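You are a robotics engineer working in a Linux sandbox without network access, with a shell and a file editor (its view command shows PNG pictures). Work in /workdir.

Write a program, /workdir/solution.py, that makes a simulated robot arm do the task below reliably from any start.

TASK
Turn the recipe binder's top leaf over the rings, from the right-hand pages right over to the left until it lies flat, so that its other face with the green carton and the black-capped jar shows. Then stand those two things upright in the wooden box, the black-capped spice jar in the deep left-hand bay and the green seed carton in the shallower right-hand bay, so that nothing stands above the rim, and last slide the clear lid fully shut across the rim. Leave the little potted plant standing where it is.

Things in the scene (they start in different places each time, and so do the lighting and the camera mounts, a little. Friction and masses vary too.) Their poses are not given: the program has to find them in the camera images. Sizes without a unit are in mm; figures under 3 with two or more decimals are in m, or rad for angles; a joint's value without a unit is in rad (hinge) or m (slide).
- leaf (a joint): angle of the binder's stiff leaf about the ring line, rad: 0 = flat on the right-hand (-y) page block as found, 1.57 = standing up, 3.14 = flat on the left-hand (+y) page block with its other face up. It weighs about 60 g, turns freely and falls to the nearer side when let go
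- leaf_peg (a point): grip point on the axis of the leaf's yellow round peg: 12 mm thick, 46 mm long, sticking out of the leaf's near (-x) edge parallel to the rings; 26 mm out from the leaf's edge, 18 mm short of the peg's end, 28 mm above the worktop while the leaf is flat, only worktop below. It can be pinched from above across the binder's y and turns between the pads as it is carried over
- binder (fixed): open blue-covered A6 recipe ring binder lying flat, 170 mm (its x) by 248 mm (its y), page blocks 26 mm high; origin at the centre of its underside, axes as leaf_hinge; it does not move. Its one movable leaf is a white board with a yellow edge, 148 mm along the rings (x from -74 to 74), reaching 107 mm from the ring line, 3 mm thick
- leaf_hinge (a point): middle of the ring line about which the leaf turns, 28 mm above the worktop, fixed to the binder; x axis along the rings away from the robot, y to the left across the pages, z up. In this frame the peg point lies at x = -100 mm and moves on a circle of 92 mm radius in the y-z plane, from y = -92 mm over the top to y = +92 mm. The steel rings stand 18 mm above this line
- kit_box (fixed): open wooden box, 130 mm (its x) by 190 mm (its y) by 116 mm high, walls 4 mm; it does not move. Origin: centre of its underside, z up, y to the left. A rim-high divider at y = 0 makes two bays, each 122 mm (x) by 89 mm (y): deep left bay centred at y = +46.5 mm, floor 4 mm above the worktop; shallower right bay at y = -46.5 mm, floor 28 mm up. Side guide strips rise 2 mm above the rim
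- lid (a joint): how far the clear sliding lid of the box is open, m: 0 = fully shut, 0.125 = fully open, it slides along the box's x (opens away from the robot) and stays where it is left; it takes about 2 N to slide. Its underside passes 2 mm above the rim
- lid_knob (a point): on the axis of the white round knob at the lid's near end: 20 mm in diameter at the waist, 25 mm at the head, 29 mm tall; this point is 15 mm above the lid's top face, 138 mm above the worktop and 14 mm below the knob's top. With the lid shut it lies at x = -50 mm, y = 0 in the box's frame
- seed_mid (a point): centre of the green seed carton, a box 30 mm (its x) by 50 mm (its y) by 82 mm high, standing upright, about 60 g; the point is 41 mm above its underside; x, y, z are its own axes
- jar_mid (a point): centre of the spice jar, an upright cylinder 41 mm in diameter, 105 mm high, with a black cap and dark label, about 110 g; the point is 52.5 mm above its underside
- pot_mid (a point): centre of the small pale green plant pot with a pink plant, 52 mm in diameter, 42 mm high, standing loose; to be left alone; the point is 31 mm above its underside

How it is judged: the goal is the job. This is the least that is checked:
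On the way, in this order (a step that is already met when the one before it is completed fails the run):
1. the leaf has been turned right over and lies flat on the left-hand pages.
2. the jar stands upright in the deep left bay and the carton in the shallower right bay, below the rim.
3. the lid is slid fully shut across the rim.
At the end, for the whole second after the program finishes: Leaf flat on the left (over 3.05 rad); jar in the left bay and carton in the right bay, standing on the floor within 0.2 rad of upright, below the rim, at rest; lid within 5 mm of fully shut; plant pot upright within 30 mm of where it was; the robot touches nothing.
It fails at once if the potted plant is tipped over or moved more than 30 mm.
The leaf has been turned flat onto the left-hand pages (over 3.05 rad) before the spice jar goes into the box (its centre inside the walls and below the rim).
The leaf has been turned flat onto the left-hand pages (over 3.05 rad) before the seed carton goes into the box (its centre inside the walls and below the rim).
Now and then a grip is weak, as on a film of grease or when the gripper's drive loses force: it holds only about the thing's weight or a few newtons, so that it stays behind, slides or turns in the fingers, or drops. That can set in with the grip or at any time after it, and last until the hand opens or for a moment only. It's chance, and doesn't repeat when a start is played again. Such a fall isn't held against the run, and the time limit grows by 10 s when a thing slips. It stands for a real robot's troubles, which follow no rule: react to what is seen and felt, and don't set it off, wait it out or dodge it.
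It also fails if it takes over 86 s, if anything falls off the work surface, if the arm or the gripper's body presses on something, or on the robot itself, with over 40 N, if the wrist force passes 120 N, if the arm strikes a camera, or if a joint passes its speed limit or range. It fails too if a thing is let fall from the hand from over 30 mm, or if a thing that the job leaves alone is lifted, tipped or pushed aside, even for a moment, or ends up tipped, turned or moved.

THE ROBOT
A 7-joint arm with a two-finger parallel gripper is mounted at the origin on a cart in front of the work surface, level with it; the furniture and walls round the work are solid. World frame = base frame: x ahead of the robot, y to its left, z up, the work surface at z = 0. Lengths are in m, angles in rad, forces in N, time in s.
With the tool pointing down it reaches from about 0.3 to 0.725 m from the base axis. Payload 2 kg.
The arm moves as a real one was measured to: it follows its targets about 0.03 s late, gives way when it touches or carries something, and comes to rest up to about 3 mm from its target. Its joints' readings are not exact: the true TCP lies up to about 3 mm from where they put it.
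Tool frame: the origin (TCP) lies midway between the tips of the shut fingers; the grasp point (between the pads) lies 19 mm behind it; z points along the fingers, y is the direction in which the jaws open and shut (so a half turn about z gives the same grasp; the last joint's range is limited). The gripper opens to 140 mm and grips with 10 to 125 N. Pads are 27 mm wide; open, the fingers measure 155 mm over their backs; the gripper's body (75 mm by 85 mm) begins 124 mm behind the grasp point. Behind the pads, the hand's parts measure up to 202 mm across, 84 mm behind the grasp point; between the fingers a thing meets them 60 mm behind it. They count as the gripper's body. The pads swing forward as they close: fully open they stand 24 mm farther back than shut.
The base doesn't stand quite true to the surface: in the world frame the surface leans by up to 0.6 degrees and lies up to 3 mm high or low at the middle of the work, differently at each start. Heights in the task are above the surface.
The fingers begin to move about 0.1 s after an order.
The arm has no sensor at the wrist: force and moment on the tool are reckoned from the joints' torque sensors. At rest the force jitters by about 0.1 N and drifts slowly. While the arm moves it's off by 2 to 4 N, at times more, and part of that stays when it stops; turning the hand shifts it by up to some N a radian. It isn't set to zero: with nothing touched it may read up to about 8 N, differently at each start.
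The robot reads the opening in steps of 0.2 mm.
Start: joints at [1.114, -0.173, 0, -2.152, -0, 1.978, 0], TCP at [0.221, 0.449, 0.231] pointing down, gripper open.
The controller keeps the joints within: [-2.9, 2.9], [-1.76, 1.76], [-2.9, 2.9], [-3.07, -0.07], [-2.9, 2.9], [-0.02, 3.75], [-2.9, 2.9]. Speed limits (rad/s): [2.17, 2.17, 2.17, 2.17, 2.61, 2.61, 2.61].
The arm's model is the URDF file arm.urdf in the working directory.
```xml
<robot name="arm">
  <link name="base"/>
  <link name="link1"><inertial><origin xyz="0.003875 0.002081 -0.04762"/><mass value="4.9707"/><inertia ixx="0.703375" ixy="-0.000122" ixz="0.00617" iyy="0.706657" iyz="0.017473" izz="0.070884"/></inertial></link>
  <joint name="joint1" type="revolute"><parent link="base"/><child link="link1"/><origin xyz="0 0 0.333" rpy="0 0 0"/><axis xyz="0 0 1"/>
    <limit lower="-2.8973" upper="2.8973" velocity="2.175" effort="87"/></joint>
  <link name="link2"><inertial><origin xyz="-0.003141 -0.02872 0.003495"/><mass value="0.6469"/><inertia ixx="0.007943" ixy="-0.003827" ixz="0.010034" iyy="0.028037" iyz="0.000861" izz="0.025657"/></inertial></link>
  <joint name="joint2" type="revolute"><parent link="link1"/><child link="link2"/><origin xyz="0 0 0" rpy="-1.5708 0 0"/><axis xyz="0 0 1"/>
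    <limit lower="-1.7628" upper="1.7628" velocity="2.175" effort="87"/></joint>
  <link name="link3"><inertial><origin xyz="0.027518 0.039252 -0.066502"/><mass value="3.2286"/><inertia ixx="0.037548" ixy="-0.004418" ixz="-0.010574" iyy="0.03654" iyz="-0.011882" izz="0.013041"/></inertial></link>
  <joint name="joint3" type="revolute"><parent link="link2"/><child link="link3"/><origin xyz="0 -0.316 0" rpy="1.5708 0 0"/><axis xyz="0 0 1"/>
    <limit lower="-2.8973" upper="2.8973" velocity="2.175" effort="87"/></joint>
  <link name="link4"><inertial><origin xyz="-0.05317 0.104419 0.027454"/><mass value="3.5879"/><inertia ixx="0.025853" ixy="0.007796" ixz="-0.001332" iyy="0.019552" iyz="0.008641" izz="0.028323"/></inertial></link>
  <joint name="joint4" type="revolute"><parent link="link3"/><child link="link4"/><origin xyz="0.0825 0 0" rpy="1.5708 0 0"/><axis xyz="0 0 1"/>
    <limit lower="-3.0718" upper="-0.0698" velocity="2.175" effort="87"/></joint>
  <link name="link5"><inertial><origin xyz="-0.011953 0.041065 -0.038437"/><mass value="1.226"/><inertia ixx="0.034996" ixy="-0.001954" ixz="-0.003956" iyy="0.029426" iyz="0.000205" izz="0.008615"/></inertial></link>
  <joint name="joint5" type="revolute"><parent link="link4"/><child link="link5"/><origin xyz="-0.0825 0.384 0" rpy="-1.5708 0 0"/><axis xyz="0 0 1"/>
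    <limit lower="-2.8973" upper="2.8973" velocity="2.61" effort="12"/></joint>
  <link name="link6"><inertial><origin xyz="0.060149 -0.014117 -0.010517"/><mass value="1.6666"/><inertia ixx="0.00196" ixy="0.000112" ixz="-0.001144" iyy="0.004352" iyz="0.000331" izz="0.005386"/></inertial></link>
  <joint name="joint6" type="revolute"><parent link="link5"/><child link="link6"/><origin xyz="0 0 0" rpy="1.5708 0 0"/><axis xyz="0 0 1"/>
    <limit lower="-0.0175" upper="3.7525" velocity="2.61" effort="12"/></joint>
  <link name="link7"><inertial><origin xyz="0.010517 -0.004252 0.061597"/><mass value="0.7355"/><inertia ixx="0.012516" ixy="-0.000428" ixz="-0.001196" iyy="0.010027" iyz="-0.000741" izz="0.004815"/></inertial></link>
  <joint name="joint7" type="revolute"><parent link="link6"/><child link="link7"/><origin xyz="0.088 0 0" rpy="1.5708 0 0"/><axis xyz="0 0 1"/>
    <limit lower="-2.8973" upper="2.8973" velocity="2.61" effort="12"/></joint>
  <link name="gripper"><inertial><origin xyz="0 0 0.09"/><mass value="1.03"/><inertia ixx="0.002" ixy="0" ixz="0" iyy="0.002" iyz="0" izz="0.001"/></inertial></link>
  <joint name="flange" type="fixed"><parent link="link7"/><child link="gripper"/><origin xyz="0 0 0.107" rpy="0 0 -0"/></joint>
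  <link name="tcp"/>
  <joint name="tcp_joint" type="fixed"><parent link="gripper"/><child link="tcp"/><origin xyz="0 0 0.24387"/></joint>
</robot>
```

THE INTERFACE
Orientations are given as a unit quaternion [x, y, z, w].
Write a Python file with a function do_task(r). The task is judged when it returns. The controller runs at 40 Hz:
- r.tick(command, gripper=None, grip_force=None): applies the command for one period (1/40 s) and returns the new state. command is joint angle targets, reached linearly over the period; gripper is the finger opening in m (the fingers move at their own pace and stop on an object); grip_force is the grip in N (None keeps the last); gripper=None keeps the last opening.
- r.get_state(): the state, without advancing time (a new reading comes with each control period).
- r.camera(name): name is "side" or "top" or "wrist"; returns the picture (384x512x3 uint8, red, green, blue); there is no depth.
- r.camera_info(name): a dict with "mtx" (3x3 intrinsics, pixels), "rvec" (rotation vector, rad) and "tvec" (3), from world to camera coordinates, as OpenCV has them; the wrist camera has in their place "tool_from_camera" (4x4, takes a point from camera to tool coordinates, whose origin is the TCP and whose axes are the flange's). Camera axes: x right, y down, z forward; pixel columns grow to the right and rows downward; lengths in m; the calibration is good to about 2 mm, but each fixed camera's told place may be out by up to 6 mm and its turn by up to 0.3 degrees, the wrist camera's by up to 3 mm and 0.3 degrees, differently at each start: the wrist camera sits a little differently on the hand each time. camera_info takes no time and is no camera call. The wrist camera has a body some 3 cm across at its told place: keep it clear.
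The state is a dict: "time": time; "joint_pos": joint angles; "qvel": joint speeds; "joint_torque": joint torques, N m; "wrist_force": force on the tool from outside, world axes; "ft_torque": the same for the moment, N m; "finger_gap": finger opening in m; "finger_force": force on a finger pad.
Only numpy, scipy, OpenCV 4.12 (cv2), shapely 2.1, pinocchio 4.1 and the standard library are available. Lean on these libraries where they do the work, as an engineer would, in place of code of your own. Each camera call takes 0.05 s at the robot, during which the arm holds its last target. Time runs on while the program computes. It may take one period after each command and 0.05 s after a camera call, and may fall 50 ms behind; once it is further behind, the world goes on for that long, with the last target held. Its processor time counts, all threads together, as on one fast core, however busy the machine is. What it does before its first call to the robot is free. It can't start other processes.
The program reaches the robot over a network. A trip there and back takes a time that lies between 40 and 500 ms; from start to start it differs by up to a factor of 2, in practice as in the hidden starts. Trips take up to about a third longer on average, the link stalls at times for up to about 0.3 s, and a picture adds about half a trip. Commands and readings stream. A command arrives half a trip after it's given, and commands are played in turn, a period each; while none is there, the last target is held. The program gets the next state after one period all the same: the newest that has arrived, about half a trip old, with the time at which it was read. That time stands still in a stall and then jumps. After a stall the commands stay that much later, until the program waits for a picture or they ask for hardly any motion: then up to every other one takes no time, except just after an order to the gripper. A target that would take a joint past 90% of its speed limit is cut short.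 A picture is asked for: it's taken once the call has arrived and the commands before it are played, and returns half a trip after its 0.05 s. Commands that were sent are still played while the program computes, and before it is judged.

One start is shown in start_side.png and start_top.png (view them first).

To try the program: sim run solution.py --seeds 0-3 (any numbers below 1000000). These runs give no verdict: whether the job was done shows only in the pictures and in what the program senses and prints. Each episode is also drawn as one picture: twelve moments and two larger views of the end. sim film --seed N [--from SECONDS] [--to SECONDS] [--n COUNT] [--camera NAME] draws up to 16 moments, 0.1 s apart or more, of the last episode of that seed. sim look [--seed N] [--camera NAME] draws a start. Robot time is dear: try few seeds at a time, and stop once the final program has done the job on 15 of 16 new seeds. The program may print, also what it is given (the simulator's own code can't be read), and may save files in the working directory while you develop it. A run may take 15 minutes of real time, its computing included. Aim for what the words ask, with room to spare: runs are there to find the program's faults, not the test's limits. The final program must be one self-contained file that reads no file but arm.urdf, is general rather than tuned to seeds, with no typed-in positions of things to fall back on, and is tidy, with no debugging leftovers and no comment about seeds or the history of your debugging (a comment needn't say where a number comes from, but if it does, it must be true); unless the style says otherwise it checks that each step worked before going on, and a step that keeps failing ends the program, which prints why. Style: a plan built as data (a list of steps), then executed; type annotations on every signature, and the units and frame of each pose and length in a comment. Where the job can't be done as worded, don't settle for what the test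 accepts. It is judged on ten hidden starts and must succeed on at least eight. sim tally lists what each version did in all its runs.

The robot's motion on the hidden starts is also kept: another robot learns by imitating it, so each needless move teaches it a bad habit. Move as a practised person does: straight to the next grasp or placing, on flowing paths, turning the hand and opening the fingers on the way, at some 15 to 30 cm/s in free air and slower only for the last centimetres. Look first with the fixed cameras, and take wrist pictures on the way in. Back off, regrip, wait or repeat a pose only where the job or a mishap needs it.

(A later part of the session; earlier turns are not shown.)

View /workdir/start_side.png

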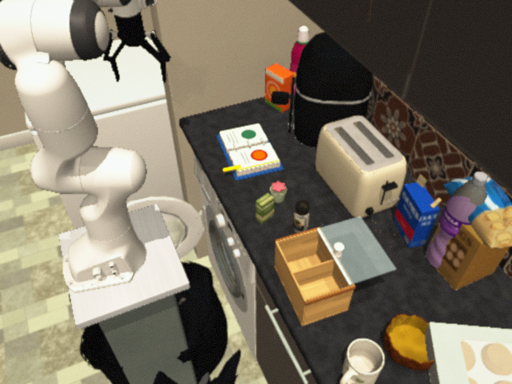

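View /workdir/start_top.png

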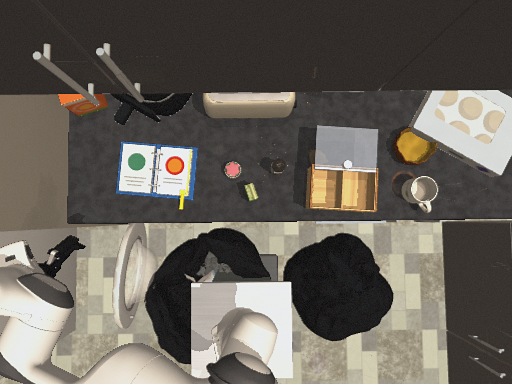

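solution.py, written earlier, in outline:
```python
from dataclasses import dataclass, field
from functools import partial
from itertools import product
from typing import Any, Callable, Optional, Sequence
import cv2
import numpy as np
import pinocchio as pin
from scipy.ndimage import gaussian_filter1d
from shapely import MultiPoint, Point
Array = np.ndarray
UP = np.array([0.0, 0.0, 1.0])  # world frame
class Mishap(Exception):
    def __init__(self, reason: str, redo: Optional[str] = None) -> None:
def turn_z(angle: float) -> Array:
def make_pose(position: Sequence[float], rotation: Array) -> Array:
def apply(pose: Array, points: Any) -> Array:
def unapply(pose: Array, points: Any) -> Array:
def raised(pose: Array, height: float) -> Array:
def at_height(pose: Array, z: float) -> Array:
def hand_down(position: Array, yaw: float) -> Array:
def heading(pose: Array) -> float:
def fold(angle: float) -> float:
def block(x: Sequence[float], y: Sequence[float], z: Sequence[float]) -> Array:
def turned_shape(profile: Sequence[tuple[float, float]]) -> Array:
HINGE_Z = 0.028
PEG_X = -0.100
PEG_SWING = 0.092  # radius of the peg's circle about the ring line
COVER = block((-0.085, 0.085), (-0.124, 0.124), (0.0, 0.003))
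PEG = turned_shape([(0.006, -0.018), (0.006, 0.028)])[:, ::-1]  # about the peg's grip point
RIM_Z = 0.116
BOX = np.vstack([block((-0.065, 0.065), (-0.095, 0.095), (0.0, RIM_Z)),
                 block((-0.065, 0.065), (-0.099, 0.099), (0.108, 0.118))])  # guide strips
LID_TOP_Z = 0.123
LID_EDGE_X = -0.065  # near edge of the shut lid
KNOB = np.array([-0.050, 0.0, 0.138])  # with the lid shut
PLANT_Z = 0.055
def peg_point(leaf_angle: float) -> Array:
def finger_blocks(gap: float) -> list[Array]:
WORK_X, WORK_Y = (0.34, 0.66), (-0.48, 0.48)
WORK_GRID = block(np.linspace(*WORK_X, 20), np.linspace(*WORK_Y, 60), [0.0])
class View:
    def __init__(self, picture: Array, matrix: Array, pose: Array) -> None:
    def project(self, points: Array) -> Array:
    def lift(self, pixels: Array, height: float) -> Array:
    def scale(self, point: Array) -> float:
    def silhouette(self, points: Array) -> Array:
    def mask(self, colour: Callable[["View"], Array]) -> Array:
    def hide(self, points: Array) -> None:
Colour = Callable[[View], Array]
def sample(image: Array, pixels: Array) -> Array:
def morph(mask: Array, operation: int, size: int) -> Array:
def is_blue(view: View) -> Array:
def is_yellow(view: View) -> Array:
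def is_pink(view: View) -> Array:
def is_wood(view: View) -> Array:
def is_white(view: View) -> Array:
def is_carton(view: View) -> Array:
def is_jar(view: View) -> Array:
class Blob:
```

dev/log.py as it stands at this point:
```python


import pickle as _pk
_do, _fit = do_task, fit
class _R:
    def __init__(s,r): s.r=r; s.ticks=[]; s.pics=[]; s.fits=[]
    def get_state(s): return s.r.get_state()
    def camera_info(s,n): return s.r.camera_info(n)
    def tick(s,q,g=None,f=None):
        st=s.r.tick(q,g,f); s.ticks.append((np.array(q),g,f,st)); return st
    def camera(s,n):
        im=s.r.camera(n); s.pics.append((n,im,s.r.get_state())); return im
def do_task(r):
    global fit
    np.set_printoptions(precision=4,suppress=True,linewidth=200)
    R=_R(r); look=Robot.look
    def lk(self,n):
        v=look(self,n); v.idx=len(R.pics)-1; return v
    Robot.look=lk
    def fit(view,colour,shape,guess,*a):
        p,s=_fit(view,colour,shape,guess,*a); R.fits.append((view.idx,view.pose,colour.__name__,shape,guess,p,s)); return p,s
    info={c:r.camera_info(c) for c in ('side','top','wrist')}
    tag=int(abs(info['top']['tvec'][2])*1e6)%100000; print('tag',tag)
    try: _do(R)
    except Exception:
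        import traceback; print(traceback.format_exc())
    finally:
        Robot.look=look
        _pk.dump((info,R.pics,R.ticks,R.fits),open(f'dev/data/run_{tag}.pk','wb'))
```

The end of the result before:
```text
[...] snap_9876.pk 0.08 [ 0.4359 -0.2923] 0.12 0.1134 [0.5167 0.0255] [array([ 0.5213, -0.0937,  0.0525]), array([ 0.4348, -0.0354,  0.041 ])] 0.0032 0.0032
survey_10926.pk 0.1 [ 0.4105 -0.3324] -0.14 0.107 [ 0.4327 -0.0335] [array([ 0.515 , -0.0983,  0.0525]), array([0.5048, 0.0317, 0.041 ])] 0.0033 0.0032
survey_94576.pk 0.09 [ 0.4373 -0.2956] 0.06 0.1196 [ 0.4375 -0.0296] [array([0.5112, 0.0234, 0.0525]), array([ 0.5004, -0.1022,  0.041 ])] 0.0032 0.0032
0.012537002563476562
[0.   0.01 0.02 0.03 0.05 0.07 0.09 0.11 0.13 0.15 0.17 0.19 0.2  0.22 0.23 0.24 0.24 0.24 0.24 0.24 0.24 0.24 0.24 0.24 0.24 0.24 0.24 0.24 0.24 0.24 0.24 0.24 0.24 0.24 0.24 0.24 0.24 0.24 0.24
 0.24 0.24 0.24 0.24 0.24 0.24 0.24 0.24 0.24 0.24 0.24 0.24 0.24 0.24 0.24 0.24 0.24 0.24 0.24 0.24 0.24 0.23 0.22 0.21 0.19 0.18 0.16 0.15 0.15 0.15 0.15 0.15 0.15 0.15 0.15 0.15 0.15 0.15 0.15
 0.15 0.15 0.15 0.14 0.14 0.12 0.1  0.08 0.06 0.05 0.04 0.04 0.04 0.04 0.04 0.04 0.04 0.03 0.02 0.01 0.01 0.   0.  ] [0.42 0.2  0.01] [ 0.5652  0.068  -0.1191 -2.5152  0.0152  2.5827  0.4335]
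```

```bash
cd /workdir; sim run dev/logged.py --seeds 0,5
cat > dev/show.py <<'E'
import sys,pickle; sys.path.insert(0,'.')
from solution import *
np.set_printoptions(precision=4,suppress=True,linewidth=200)
tiles=[]
for tag in sys.argv[1:]:
  info,pics,ticks,fits=pickle.load(open(f'dev/data/run_{tag}.pk','rb')); print(info['wrist']['tool_from_camera'][:3,3],info['wrist']['mtx'][:2].ravel())
  for i,(n,im,st) in enumerate(pics):
    if i<3: continue
    o=cv2.resize((255*(im[:,:,::-1]/255)**.75).astype('uint8'),None,fx=2,fy=2,interpolation=cv2.INTER_CUBIC)
    F=[f for f in fits if f[0]==i]
    if len(F)>5: F=sorted(F,key=lambda f:-f[-1])[:3]
    for k,vp,c,shape,g,p,s in F:
        print(i,n,round(st['time'],2),c,p[:3,3],p[:3,3]-g[:3,3],round(heading(p),3),'up',p[:3,2],round(s,2))
        v=View(im,info[n]['mtx'],vp)
        for u in (v.project(outline_of(v,apply(p,shape))[0])+.5)*2-.5: cv2.circle(o,tuple(np.round(u).astype(int)),1,(255,0,255),-1)
    o=cv2.resize(o[80:680,170:890],(480,400),interpolation=cv2.INTER_AREA); cv2.putText(o,f"{tag} {i} {st['time']:.1f}",(5,15),0,.5,(0,255,255)); tiles.append(o)
while len(tiles)%4: tiles.append(tiles[0]*0)
cv2.imwrite('dev/m.png',np.vstack([np.hstack(tiles[i:i+4]) for i in range(0,len(tiles),4)]))
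E
cat > dev/trace.py <<'E'
import sys,pickle; sys.path.insert(0,'.')
from solution import *
np.set_printoptions(precision=1,suppress=True,linewidth=200,sign=' ',floatmode='fixed')
m=pin.buildModelFromUrdf('arm.urdf'); d=m.createData(); F=m.getFrameId('tcp')
def fk(q): pin.framesForwardKinematics(m,d,np.array(q)); return d.oMf[F].translation*1000
info,pics,ticks,fits=pickle.load(open(f'dev/data/run_{sys.argv[1]}.pk','rb')); a,b,k=map(float,sys.argv[2:5])
for i,(q,g,f,s) in enumerate(ticks):
    if a<=s['time']<=b and (g is not None or (i%k==0 and (s['finger_force']>0 or len(sys.argv)>5))): print(f"{s['time']:.2f}",fk(q),fk(s['joint_pos']),s['wrist_force'],f"{s['finger_gap']*1000:.1f} {s['finger_force']:.1f}",'' if g is None else ('ORDER',round(g,3),f))
E
```

```text
seed 0: ran (26.33 s)
  peaks (forces smoothed over 0.04 s; joint_speed as a share of its limit): {'wrist_N': 12.4, 'joint_speed': 0.31}
  printed:
    tag 94576
    leaf 0.01089 True [ 0.0001 -0.0015  0.    ] 1.0
    jar 0.039599999999999996 False
    carton 0.029535 False
    lid 0.11952922554188108
    lid 0.11516367434010766
    lid 0.02343 True -0.002176797676179301
    -0.0068757967179682855
seed 5: ran (28.74 s, 0.06 s of it while the program computed)
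  peaks (forces smoothed over 0.04 s; joint_speed as a share of its limit): {'wrist_N': 14.59, 'joint_speed': 0.31}
  printed:
    tag 10926
    leaf 0.01089 True [-0.0005 -0.002  -0.    ] 1.0
    jar 0.039435 False
    carton 0.029535 False
    lid 0.10687068841460703
    lid 0.10592674752910386
    lid 0.02343 True -0.0025490329148936813
    -0.002090156794297221
seed 0 drawn, picture: /workdir/pics/film_12_0.png
seed 5 drawn, picture: /workdir/pics/film_12_5.png
2 run
```

```bash
cd /workdir; python3 dev/show.py 94576 10926; python3 dev/trace.py 10926 0 30 4
```

View /workdir/dev/m.png

View /workdir/pics/film_12_5.png

```text
[-0.0684  0.0032 -0.2239] [308.5583   0.     255.1338   0.     308.5583 192.7354]
3 wrist 2.47 is_blue [0.5227 0.2497 0.0025] [-0.0029 -0.0031  0.0025] -0.204 up [ 0. -0.  1.] 0.92
3 wrist 2.47 is_yellow [0.4066 0.1795 0.0305] [ 0.0005 -0.0004 -0.    ] -0.204 up [ 0. -0.  1.] 1.0
4 wrist 6.41 is_yellow [0.4436 0.3586 0.0305] [ 0.0001 -0.0015  0.    ] -0.204 up [ 0. -0.  1.] 1.0
5 wrist 8.62 is_jar [0.5086 0.0224 0.0525] [-0.0023 -0.0008  0.    ] 1.667 up [ 0. -0.  1.] 0.9
6 wrist 11.93 is_wood [ 0.4409 -0.2956 -0.0005] [ 0.0036  0.     -0.0005] 0.064 up [ 0. -0.  1.] 1.0
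8 wrist 15.24 is_carton [ 0.4973 -0.1033  0.041 ] [-0.0032 -0.0007 -0.    ] 1.838 up [-0. -0.  1.] 0.99
9 wrist 18.57 is_wood [ 0.4412 -0.2959 -0.0003] [ 0.0003 -0.0003  0.0003] 0.061 up [ 0. -0.  1.] 1.0
11 wrist 21.46 is_wood [ 0.44   -0.2964 -0.0007] [-0.0012 -0.0005 -0.0005] 0.061 up [0. 0. 1.] 0.99
[-0.0684  0.0032 -0.2239] [308.5583   0.     255.1338   0.     308.5583 192.7354]
3 wrist 2.68 is_blue [ 0.5233  0.2933 -0.0002] [-0.0016 -0.0004 -0.0002] -0.101 up [0. 0. 1.] 0.94
3 wrist 2.68 is_yellow [0.4154 0.2113 0.0278] [ 0.0009 -0.0005 -0.    ] -0.101 up [0. 0. 1.] 1.0
4 wrist 6.76 is_yellow [0.4325 0.3929 0.0278] [-0.0005 -0.002  -0.    ] -0.101 up [0. 0. 1.] 1.0
5 wrist 9.58 is_jar [ 0.5118 -0.0969  0.0525] [-0.0033  0.0011  0.    ] 1.54 up [-0. -0.  1.] 0.91
6 wrist 12.78 is_wood [ 0.4101 -0.333  -0.007 ] [-0.0007 -0.0004 -0.007 ] -0.15 up [-0. -0.  1.] 0.88
8 wrist 16.56 is_carton [0.5013 0.0292 0.041 ] [-0.0036 -0.0025 -0.    ] 1.493 up [-0. -0.  1.] 0.91
9 wrist 20.61 is_wood [ 0.4113 -0.3327 -0.0065] [0.0013 0.0003 0.0005] -0.148 up [-0. -0.  1.] 1.0
11 wrist 23.67 is_wood [ 0.4094 -0.3332 -0.0069] [-0.0019 -0.0005 -0.0004] -0.147 up [-0. -0.  1.] 0.81
0.63 [ 220.0  447.7  230.5] [ 220.0  447.7  230.5] [-0.2 -2.8 -0.9] 139.9 0.0 ('ORDER', 0.1, None)
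2.71 [ 423.9  230.2  103.0] [ 423.2  229.9  102.5] [ 3.6 -5.9 -1.1] 100.0 0.0 ('ORDER', 0.04, None)
3.76 [ 412.5  212.1   10.8] [ 411.6  210.9   10.3] [ 1.9 -5.9 -1.2] 39.9 0.0 ('ORDER', 0.0, 15)
4.13 [ 412.5  212.1   10.8] [ 412.8  210.4   11.1] [ 5.8 -9.5 -1.1] 10.9 19.4 
4.23 [ 412.5  212.1   11.2] [ 412.9  210.2   11.0] [ 4.8 -7.0 -1.9] 10.9 19.4 
4.33 [ 412.5  212.4   16.0] [ 412.9  210.2   11.0] [ 4.7 -7.0 -1.6] 10.9 19.4 
4.43 [ 412.7  214.3   29.1] [ 413.0  210.3   11.5] [ 5.6 -7.9 -2.3] 10.9 19.4 
4.53 [ 413.2  219.4   46.0] [ 413.2  210.6   18.3] [ 4.1 -9.2 -6.3] 10.9 19.1 
4.63 [ 414.1  227.9   61.8] [ 413.5  213.5   36.4] [  4.0 -10.3  -4.8] 10.9 18.7 
4.73 [ 415.3  239.2   75.6] [ 414.1  221.5   58.0] [ 4.4 -8.1 -2.2] 10.9 18.3 
4.83 [ 416.7  253.0   87.0] [ 415.0  231.1   73.0] [  3.5 -11.7  -0.3] 10.9 18.1 
4.93 [ 418.2  268.7   95.4] [ 415.9  240.8   84.1] [  1.3 -14.6   4.4] 10.9 18.1 
5.03 [ 420.0  285.8  100.7] [ 417.2  255.5   96.1] [  1.6 -13.5   7.0] 10.9 17.9 
5.13 [ 421.8  303.6  102.4] [ 418.9  274.3  105.4] [  2.3 -11.2   8.2] 10.9 17.5 
5.23 [ 423.6  321.3  100.7] [ 420.8  295.3  108.0] [ 2.4 -9.2  7.8] 10.9 18.1 
5.33 [ 425.3  338.4   95.5] [ 422.6  315.2  106.0] [ 2.6 -7.0  8.1] 10.9 18.6 
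5.43 [ 426.9  354.1   87.0] [ 424.1  332.7  100.6] [ 4.0 -7.4  5.3] 10.9 18.8 
5.53 [ 428.3  367.9   75.7] [ 425.5  348.6   92.1] [ 5.5 -6.5  3.6] 10.9 19.1 
5.63 [ 429.5  379.3   61.8] [ 426.7  362.8   80.6] [ 3.9 -7.3  3.7] 10.9 19.5 
5.73 [ 430.3  387.5   46.6] [ 427.8  374.5   66.9] [ 4.8 -6.0  4.3] 10.9 19.9 
5.83 [ 430.7  391.6   35.3] [ 428.6  383.6   51.4] [ 3.1 -6.4  3.4] 10.9 20.3 
5.93 [ 430.9  393.4   27.3] [ 429.2  389.3   36.5] [ 4.3 -4.4  1.9] 10.9 20.8 
6.03 [ 431.0  394.5   19.4] [ 429.4  391.4   27.6] [ 4.1 -5.7  1.6] 10.9 21.0 
6.13 [ 431.1  395.0   13.6] [ 429.4  392.1   22.9] [ 2.9 -6.1  3.6] 10.9 21.2 
6.23 [ 431.1  395.1   12.7] [ 429.5  392.9   16.5] [ 5.0 -6.1  2.5] 10.9 21.3 
6.28 [ 431.1  395.1   12.7] [ 429.6  393.2   13.1] [ 3.1 -6.3  1.8] 10.9 21.4 ('ORDER', 0.035, None)
6.33 [ 431.1  395.1   12.7] [ 429.6  393.3   11.2] [ 2.7 -5.3  2.4] 10.9 21.5 
6.43 [ 431.1  395.1   12.7] [ 429.7  393.3   11.6] [ 1.4 -4.6  2.1] 10.9 21.4 
7.38 [ 433.7  379.4  112.3] [ 432.8  394.7   88.3] [ 4.4 -4.3 -0.8] 35.0 0.0 ('ORDER', 0.076, None)
10.01 [512.2 -97.0 105.0] [511.2 -97.5 127.2] [ 4.4 -5.3  2.1] 76.1 0.0 ('ORDER', 0.066, None)
10.51 [511.8 -96.9  60.0] [510.4 -97.5  57.1] [ 4.0 -2.5 -2.4] 66.0 0.0 ('ORDER', 0.0, 30)
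10.83 [511.8 -96.9  60.0] [512.0 -97.5  60.1] [ 4.3 -4.0  0.3] 39.4 29.9 
10.93 [511.8 -96.9  60.1] [511.9 -97.5  60.0] [ 3.8 -4.6  1.5] 39.4 30.1 
11.03 [511.8 -96.9  63.3] [511.9 -97.4  60.0] [ 3.8 -5.0  1.6] 39.4 30.1 
11.13 [511.8 -96.9  74.5] [511.9 -97.4  60.2] [ 3.5 -4.8 -2.2] 39.4 29.9 
11.23 [511.8 -96.9  94.8] [511.8 -96.5  64.5] [ 4.3 -4.7 -6.0] 39.4 29.9 
11.33 [511.8 -96.9 121.7] [513.2 -96.3  82.1] [ 3.8 -4.8 -7.1] 39.4 29.9 
11.43 [511.6 -97.3 149.7] [513.5 -96.5 111.1] [ 4.1 -5.3 -3.1] 39.4 29.9 
11.53 [ 509.0 -102.4  176.3] [512.6 -96.3 142.3] [ 4.0 -4.0 -1.4] 39.4 29.9 
11.63 [ 502.0 -116.0  195.2] [511.1 -98.0 169.4] [ 4.1 -2.5 -1.6] 39.4 29.9 
11.73 [ 490.7 -137.8  204.5] [ 506.3 -107.8  191.4] [ 4.8 -2.7 -1.1] 39.4 29.9 
11.83 [ 477.9 -162.6  206.0] [ 495.6 -128.7  204.5] [ 5.6 -1.9 -0.6] 39.4 29.9 
11.93 [ 465.1 -187.4  206.0] [ 481.4 -156.6  207.5] [ 5.1 -4.9 -1.5] 39.4 29.9 
12.03 [ 452.2 -212.3  206.0] [ 466.7 -182.1  204.6] [ 4.0 -4.6 -3.9] 39.4 29.9 
12.13 [ 439.4 -237.2  206.0] [ 455.0 -205.6  203.8] [ 5.5 -2.6 -1.8] 39.4 29.9 
12.23 [ 427.5 -260.2  206.0] [ 442.6 -230.2  204.9] [ 4.4 -4.1 -1.8] 39.4 29.9 
12.33 [ 419.2 -276.3  206.0] [ 428.9 -255.0  204.9] [ 2.8 -3.4 -2.1] 39.4 29.9 
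12.43 [ 415.0 -284.3  206.0] [ 417.3 -274.0  204.7] [ 3.7 -5.3 -3.6] 39.4 29.9 
12.53 [ 414.1 -286.0  206.0] [ 412.3 -284.1  204.8] [ 2.3 -5.5 -1.1] 39.4 29.9 
12.83 [ 414.1 -286.1  205.9] [ 412.7 -285.2  204.5] [ 2.5 -3.8 -1.5] 39.4 29.9 
12.93 [ 414.1 -286.1  202.8] [ 412.3 -285.7  204.5] [ 3.9 -3.8 -2.3] 39.4 29.9 
13.03 [ 414.1 -286.3  192.0] [ 412.3 -285.7  204.2] [ 4.0 -4.7 -1.4] 39.4 29.9 
13.13 [ 414.1 -286.5  176.5] [ 412.2 -285.3  198.4] [ 3.7 -5.1  0.2] 39.4 29.9 
13.23 [ 414.1 -286.6  157.3] [ 411.7 -285.6  182.3] [ 3.2 -4.8 -0.4] 39.4 29.9 
13.33 [ 414.1 -286.6  137.3] [ 411.6 -285.9  161.8] [ 3.2 -4.7 -1.6] 39.4 29.9 
13.43 [ 414.1 -286.6  117.3] [ 411.8 -285.8  141.5] [ 3.1 -5.4 -1.1] 39.4 29.9 
13.53 [ 414.1 -286.6   97.3] [ 411.7 -285.5  121.8] [ 2.9 -3.2 -1.2] 39.4 29.9 
13.63 [ 414.1 -286.6   79.1] [ 411.5 -285.6  102.1] [ 3.9 -5.0 -0.9] 39.4 29.9 
13.73 [ 414.1 -286.6   68.1] [ 411.5 -285.7   82.3] [ 4.1 -5.3 -2.5] 39.4 29.9 
13.83 [ 414.1 -286.6   63.3] [ 411.8 -285.9   66.5] [ 4.0 -4.7 -2.8] 39.4 29.9 
13.91 [ 414.1 -286.6   61.3] [ 413.0 -286.8   62.6] [ 4.5 -6.5  0.3] 39.4 29.9 ('ORDER', 0.057, None)
13.93 [ 414.1 -286.6   61.3] [ 413.4 -287.1   62.9] [ 4.2 -5.4  1.0] 39.4 29.9 
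14.03 [ 414.1 -286.6   61.3] [ 413.1 -286.8   62.3] [ 3.4 -4.9  1.9] 39.4 30.0 
14.98 [ 418.9 -269.8  156.3] [ 415.9 -285.3  136.1] [ 3.4 -6.2 -0.7] 56.9 0.0 ('ORDER', 0.065, None)
17.11 [ 501.6   29.4   82.1] [ 500.2   30.2   99.7] [ 3.0 -4.3  0.7] 65.0 0.0 ('ORDER', 0.055, None)
17.61 [ 501.3   29.2   37.0] [ 500.2   29.5   34.0] [ 2.3 -3.2 -2.3] 54.9 0.0 ('ORDER', 0.0, 30)
17.93 [ 501.3   29.2   37.0] [ 501.7   29.5   37.3] [ 4.2 -3.7 -1.3] 29.5 29.7 
18.03 [ 501.3   29.2   37.1] [ 501.3   29.4   37.0] [ 4.7 -4.6 -1.6] 29.5 29.8 
18.13 [ 501.3   29.2   40.3] [ 501.3   29.4   37.0] [ 4.3 -4.8 -1.2] 29.5 29.9 
18.23 [ 501.3   29.2   51.5] [ 501.3   29.3   37.2] [ 4.1 -5.1 -2.8] 29.5 29.7 
18.33 [ 501.3   29.2   71.8] [ 501.6   28.7   42.2] [ 3.6 -3.7 -4.1] 29.5 29.7 
18.43 [ 501.3   29.2   98.7] [ 502.8   28.0   59.9] [ 4.5 -4.2 -4.9] 29.5 29.7 
18.53 [ 501.2   28.7  126.7] [ 503.2   28.2   88.6] [ 4.2 -4.3 -3.4] 29.5 29.7 
18.63 [ 499.8   23.2  153.3] [ 502.4   28.4  119.7] [ 3.2 -5.1 -2.6] 29.5 29.7 
18.73 [ 496.1    8.3  172.2] [ 501.3   26.2  147.0] [ 3.6 -2.7 -2.5] 29.5 29.7 
18.83 [490.2 -15.5 181.5] [ 498.6   15.7  169.0] [ 3.5 -0.5 -0.5] 29.5 29.7 
18.93 [483.5 -42.5 183.0] [492.9  -6.0 182.2] [ 3.6 -2.0  0.1] 29.5 29.7 
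19.03 [476.8 -69.7 183.0] [485.8 -35.5 185.0] [ 4.8 -1.7  0.7] 29.5 29.7 
19.13 [470.0 -96.8 183.0] [477.3 -63.9 182.0] [ 3.3 -3.0 -0.3] 29.5 29.7 
19.23 [ 463.3 -124.0  183.0] [471.4 -89.6 181.3] [ 4.4 -2.7 -2.8] 29.5 29.7 
19.33 [ 456.5 -151.2  183.0] [ 465.1 -116.4  182.5] [ 5.1 -3.9 -1.0] 29.5 29.7 
19.43 [ 449.8 -178.3  183.0] [ 457.3 -144.0  182.4] [ 5.4 -5.1 -1.0] 29.5 29.7 
19.53 [ 443.1 -205.5  183.0] [ 449.1 -170.6  182.2] [ 4.5 -4.2 -0.5] 29.5 29.7 
19.63 [ 436.3 -232.6  183.0] [ 442.6 -197.3  182.5] [ 4.4 -1.7 -1.3] 29.5 29.7 
19.73 [ 429.6 -259.8  183.0] [ 436.4 -224.6  182.2] [ 5.1 -3.0  0.2] 29.5 29.7 
19.83 [ 422.8 -287.0  183.0] [ 429.6 -252.2  181.8] [ 3.1 -3.8 -1.3] 29.5 29.7 
19.93 [ 416.1 -314.1  183.0] [ 422.8 -280.2  181.8] [ 4.4 -3.4 -0.7] 29.5 29.7 
20.03 [ 409.5 -340.7  183.0] [ 415.9 -307.5  181.7] [ 3.8 -3.9 -1.3] 29.5 29.7 
20.13 [ 404.3 -361.8  183.0] [ 409.1 -334.4  181.6] [ 5.5 -2.5 -0.1] 29.5 29.7 
20.23 [ 401.2 -374.2  183.0] [ 402.9 -359.0  181.4] [ 4.2 -4.2 -1.6] 29.5 29.7 
20.33 [ 400.2 -378.2  183.0] [ 399.0 -374.9  181.1] [ 3.3 -5.6 -1.7] 29.5 29.7 
20.63 [ 400.1 -378.5  183.0] [ 400.0 -378.4  181.5] [ 4.4 -5.1 -1.0] 29.5 29.7 
20.73 [ 400.2 -378.5  181.2] [ 399.5 -378.9  181.5] [ 3.9 -5.6  0.1] 29.5 29.7 
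20.83 [ 400.7 -378.4  172.3] [ 399.4 -378.9  181.5] [ 3.8 -5.3  0.3] 29.5 29.7 
20.93 [ 401.2 -378.3  157.6] [ 398.7 -377.5  178.1] [ 3.8 -5.1  2.0] 29.5 29.7 
21.03 [ 401.5 -378.3  139.2] [ 398.9 -377.0  164.8] [ 4.4 -4.1  1.0] 29.5 29.7 
21.13 [ 401.5 -378.3  119.3] [ 399.4 -377.2  144.4] [ 4.9 -4.6  0.8] 29.5 29.7 
21.23 [ 401.5 -378.3   99.3] [ 399.6 -377.3  123.4] [ 5.4 -4.7  1.1] 29.5 29.7 
21.33 [ 401.5 -378.3   80.9] [ 399.4 -377.4  103.9] [ 3.3 -4.8  0.3] 29.5 29.7 
21.43 [ 401.5 -378.3   69.8] [ 399.3 -377.3   84.7] [ 4.6 -5.0  0.0] 29.5 29.7 
21.53 [ 401.5 -378.3   64.9] [ 399.5 -377.5   68.7] [ 3.4 -4.8 -2.6] 29.5 29.7 
21.63 [ 401.5 -378.3   60.9] [ 400.1 -378.1   62.2] [ 4.6 -4.9 -0.5] 29.5 29.7 
21.73 [ 401.5 -378.3   57.0] [ 400.5 -378.1   61.9] [ 3.6 -4.7  0.3] 29.5 29.7 
21.83 [ 401.5 -378.3   55.0] [ 400.4 -378.2   61.5] [ 2.0 -2.6  9.5] 29.5 30.7 ('ORDER', 0.046, None)
21.93 [ 401.5 -378.3   55.0] [ 400.4 -378.2   61.4] [ 0.9 -2.0 13.7] 29.5 31.1 
22.97 [ 412.1 -372.3  166.1] [ 403.0 -377.9  144.8] [ 3.2 -3.8 -1.2] 46.0 0.0 ('ORDER', 0.06, None)
23.69 [ 467.6 -341.1  170.4] [ 467.8 -341.0  169.7] [ 3.0 -5.3 -1.5] 60.1 0.0 ('ORDER', 0.05, None)
24.32 [ 466.7 -341.0  125.5] [ 466.3 -340.2  121.5] [ 2.8 -3.9 -1.9] 50.0 0.0 ('ORDER', 0.0, 15)
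24.64 [ 466.7 -341.0  125.5] [ 466.3 -342.2  125.4] [ 3.3 -6.5  4.6] 23.4 18.7 
24.74 [ 466.5 -341.0  125.5] [ 466.3 -342.4  125.5] [ 3.8 -6.7  1.3] 23.4 18.2 
24.84 [ 463.4 -340.5  125.5] [ 466.3 -342.4  125.5] [ 4.3 -6.5  0.4] 23.4 18.2 
24.94 [ 452.7 -338.9  125.5] [ 466.1 -342.4  125.5] [ 6.8 -6.9 -0.3] 23.4 18.1 
25.04 [ 438.1 -336.7  125.5] [ 461.1 -341.7  125.5] [10.0 -6.6  0.5] 23.4 18.2 
25.14 [ 423.2 -334.5  125.5] [ 446.0 -339.5  125.5] [ 7.5 -7.6 -1.0] 23.4 18.1 
25.24 [ 408.4 -332.3  125.5] [ 428.2 -337.0  125.5] [ 5.0 -6.6 -1.5] 23.4 18.0 
25.34 [ 393.6 -330.1  125.5] [ 413.7 -334.9  125.5] [ 7.4 -6.8 -1.5] 23.4 18.1 
25.44 [ 379.5 -328.0  125.5] [ 399.9 -332.9  125.5] [ 7.7 -8.5 -1.0] 23.4 18.1 
25.54 [ 371.2 -326.7  125.5] [ 385.0 -330.8  125.5] [ 5.8 -8.6 -1.8] 23.4 18.0 
25.64 [ 367.0 -326.1  125.5] [ 372.5 -329.0  125.5] [ 5.4 -8.3 -1.9] 23.4 18.0 
25.74 [ 363.0 -325.5  125.5] [ 367.5 -328.3  125.5] [ 4.6 -8.7 -1.4] 23.4 18.1 
25.84 [ 359.4 -325.0  125.5] [ 366.1 -328.1  125.5] [ 6.2 -8.2  0.1] 23.4 18.1 
25.94 [ 358.0 -324.8  125.5] [ 362.4 -327.6  125.5] [ 7.4 -8.4  0.3] 23.4 18.1 
26.02 [ 357.9 -324.7  125.5] [ 359.3 -327.1  125.5] [ 6.2 -8.6 -2.5] 23.4 18.1 ('ORDER', 0.05, None)
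26.04 [ 357.9 -324.7  125.5] [ 358.7 -327.0  125.5] [ 5.1 -7.7 -2.0] 23.4 18.0 
26.14 [ 357.9 -324.7  125.5] [ 358.7 -327.1  125.5] [ 6.1 -8.1 -0.3] 23.4 18.1
```

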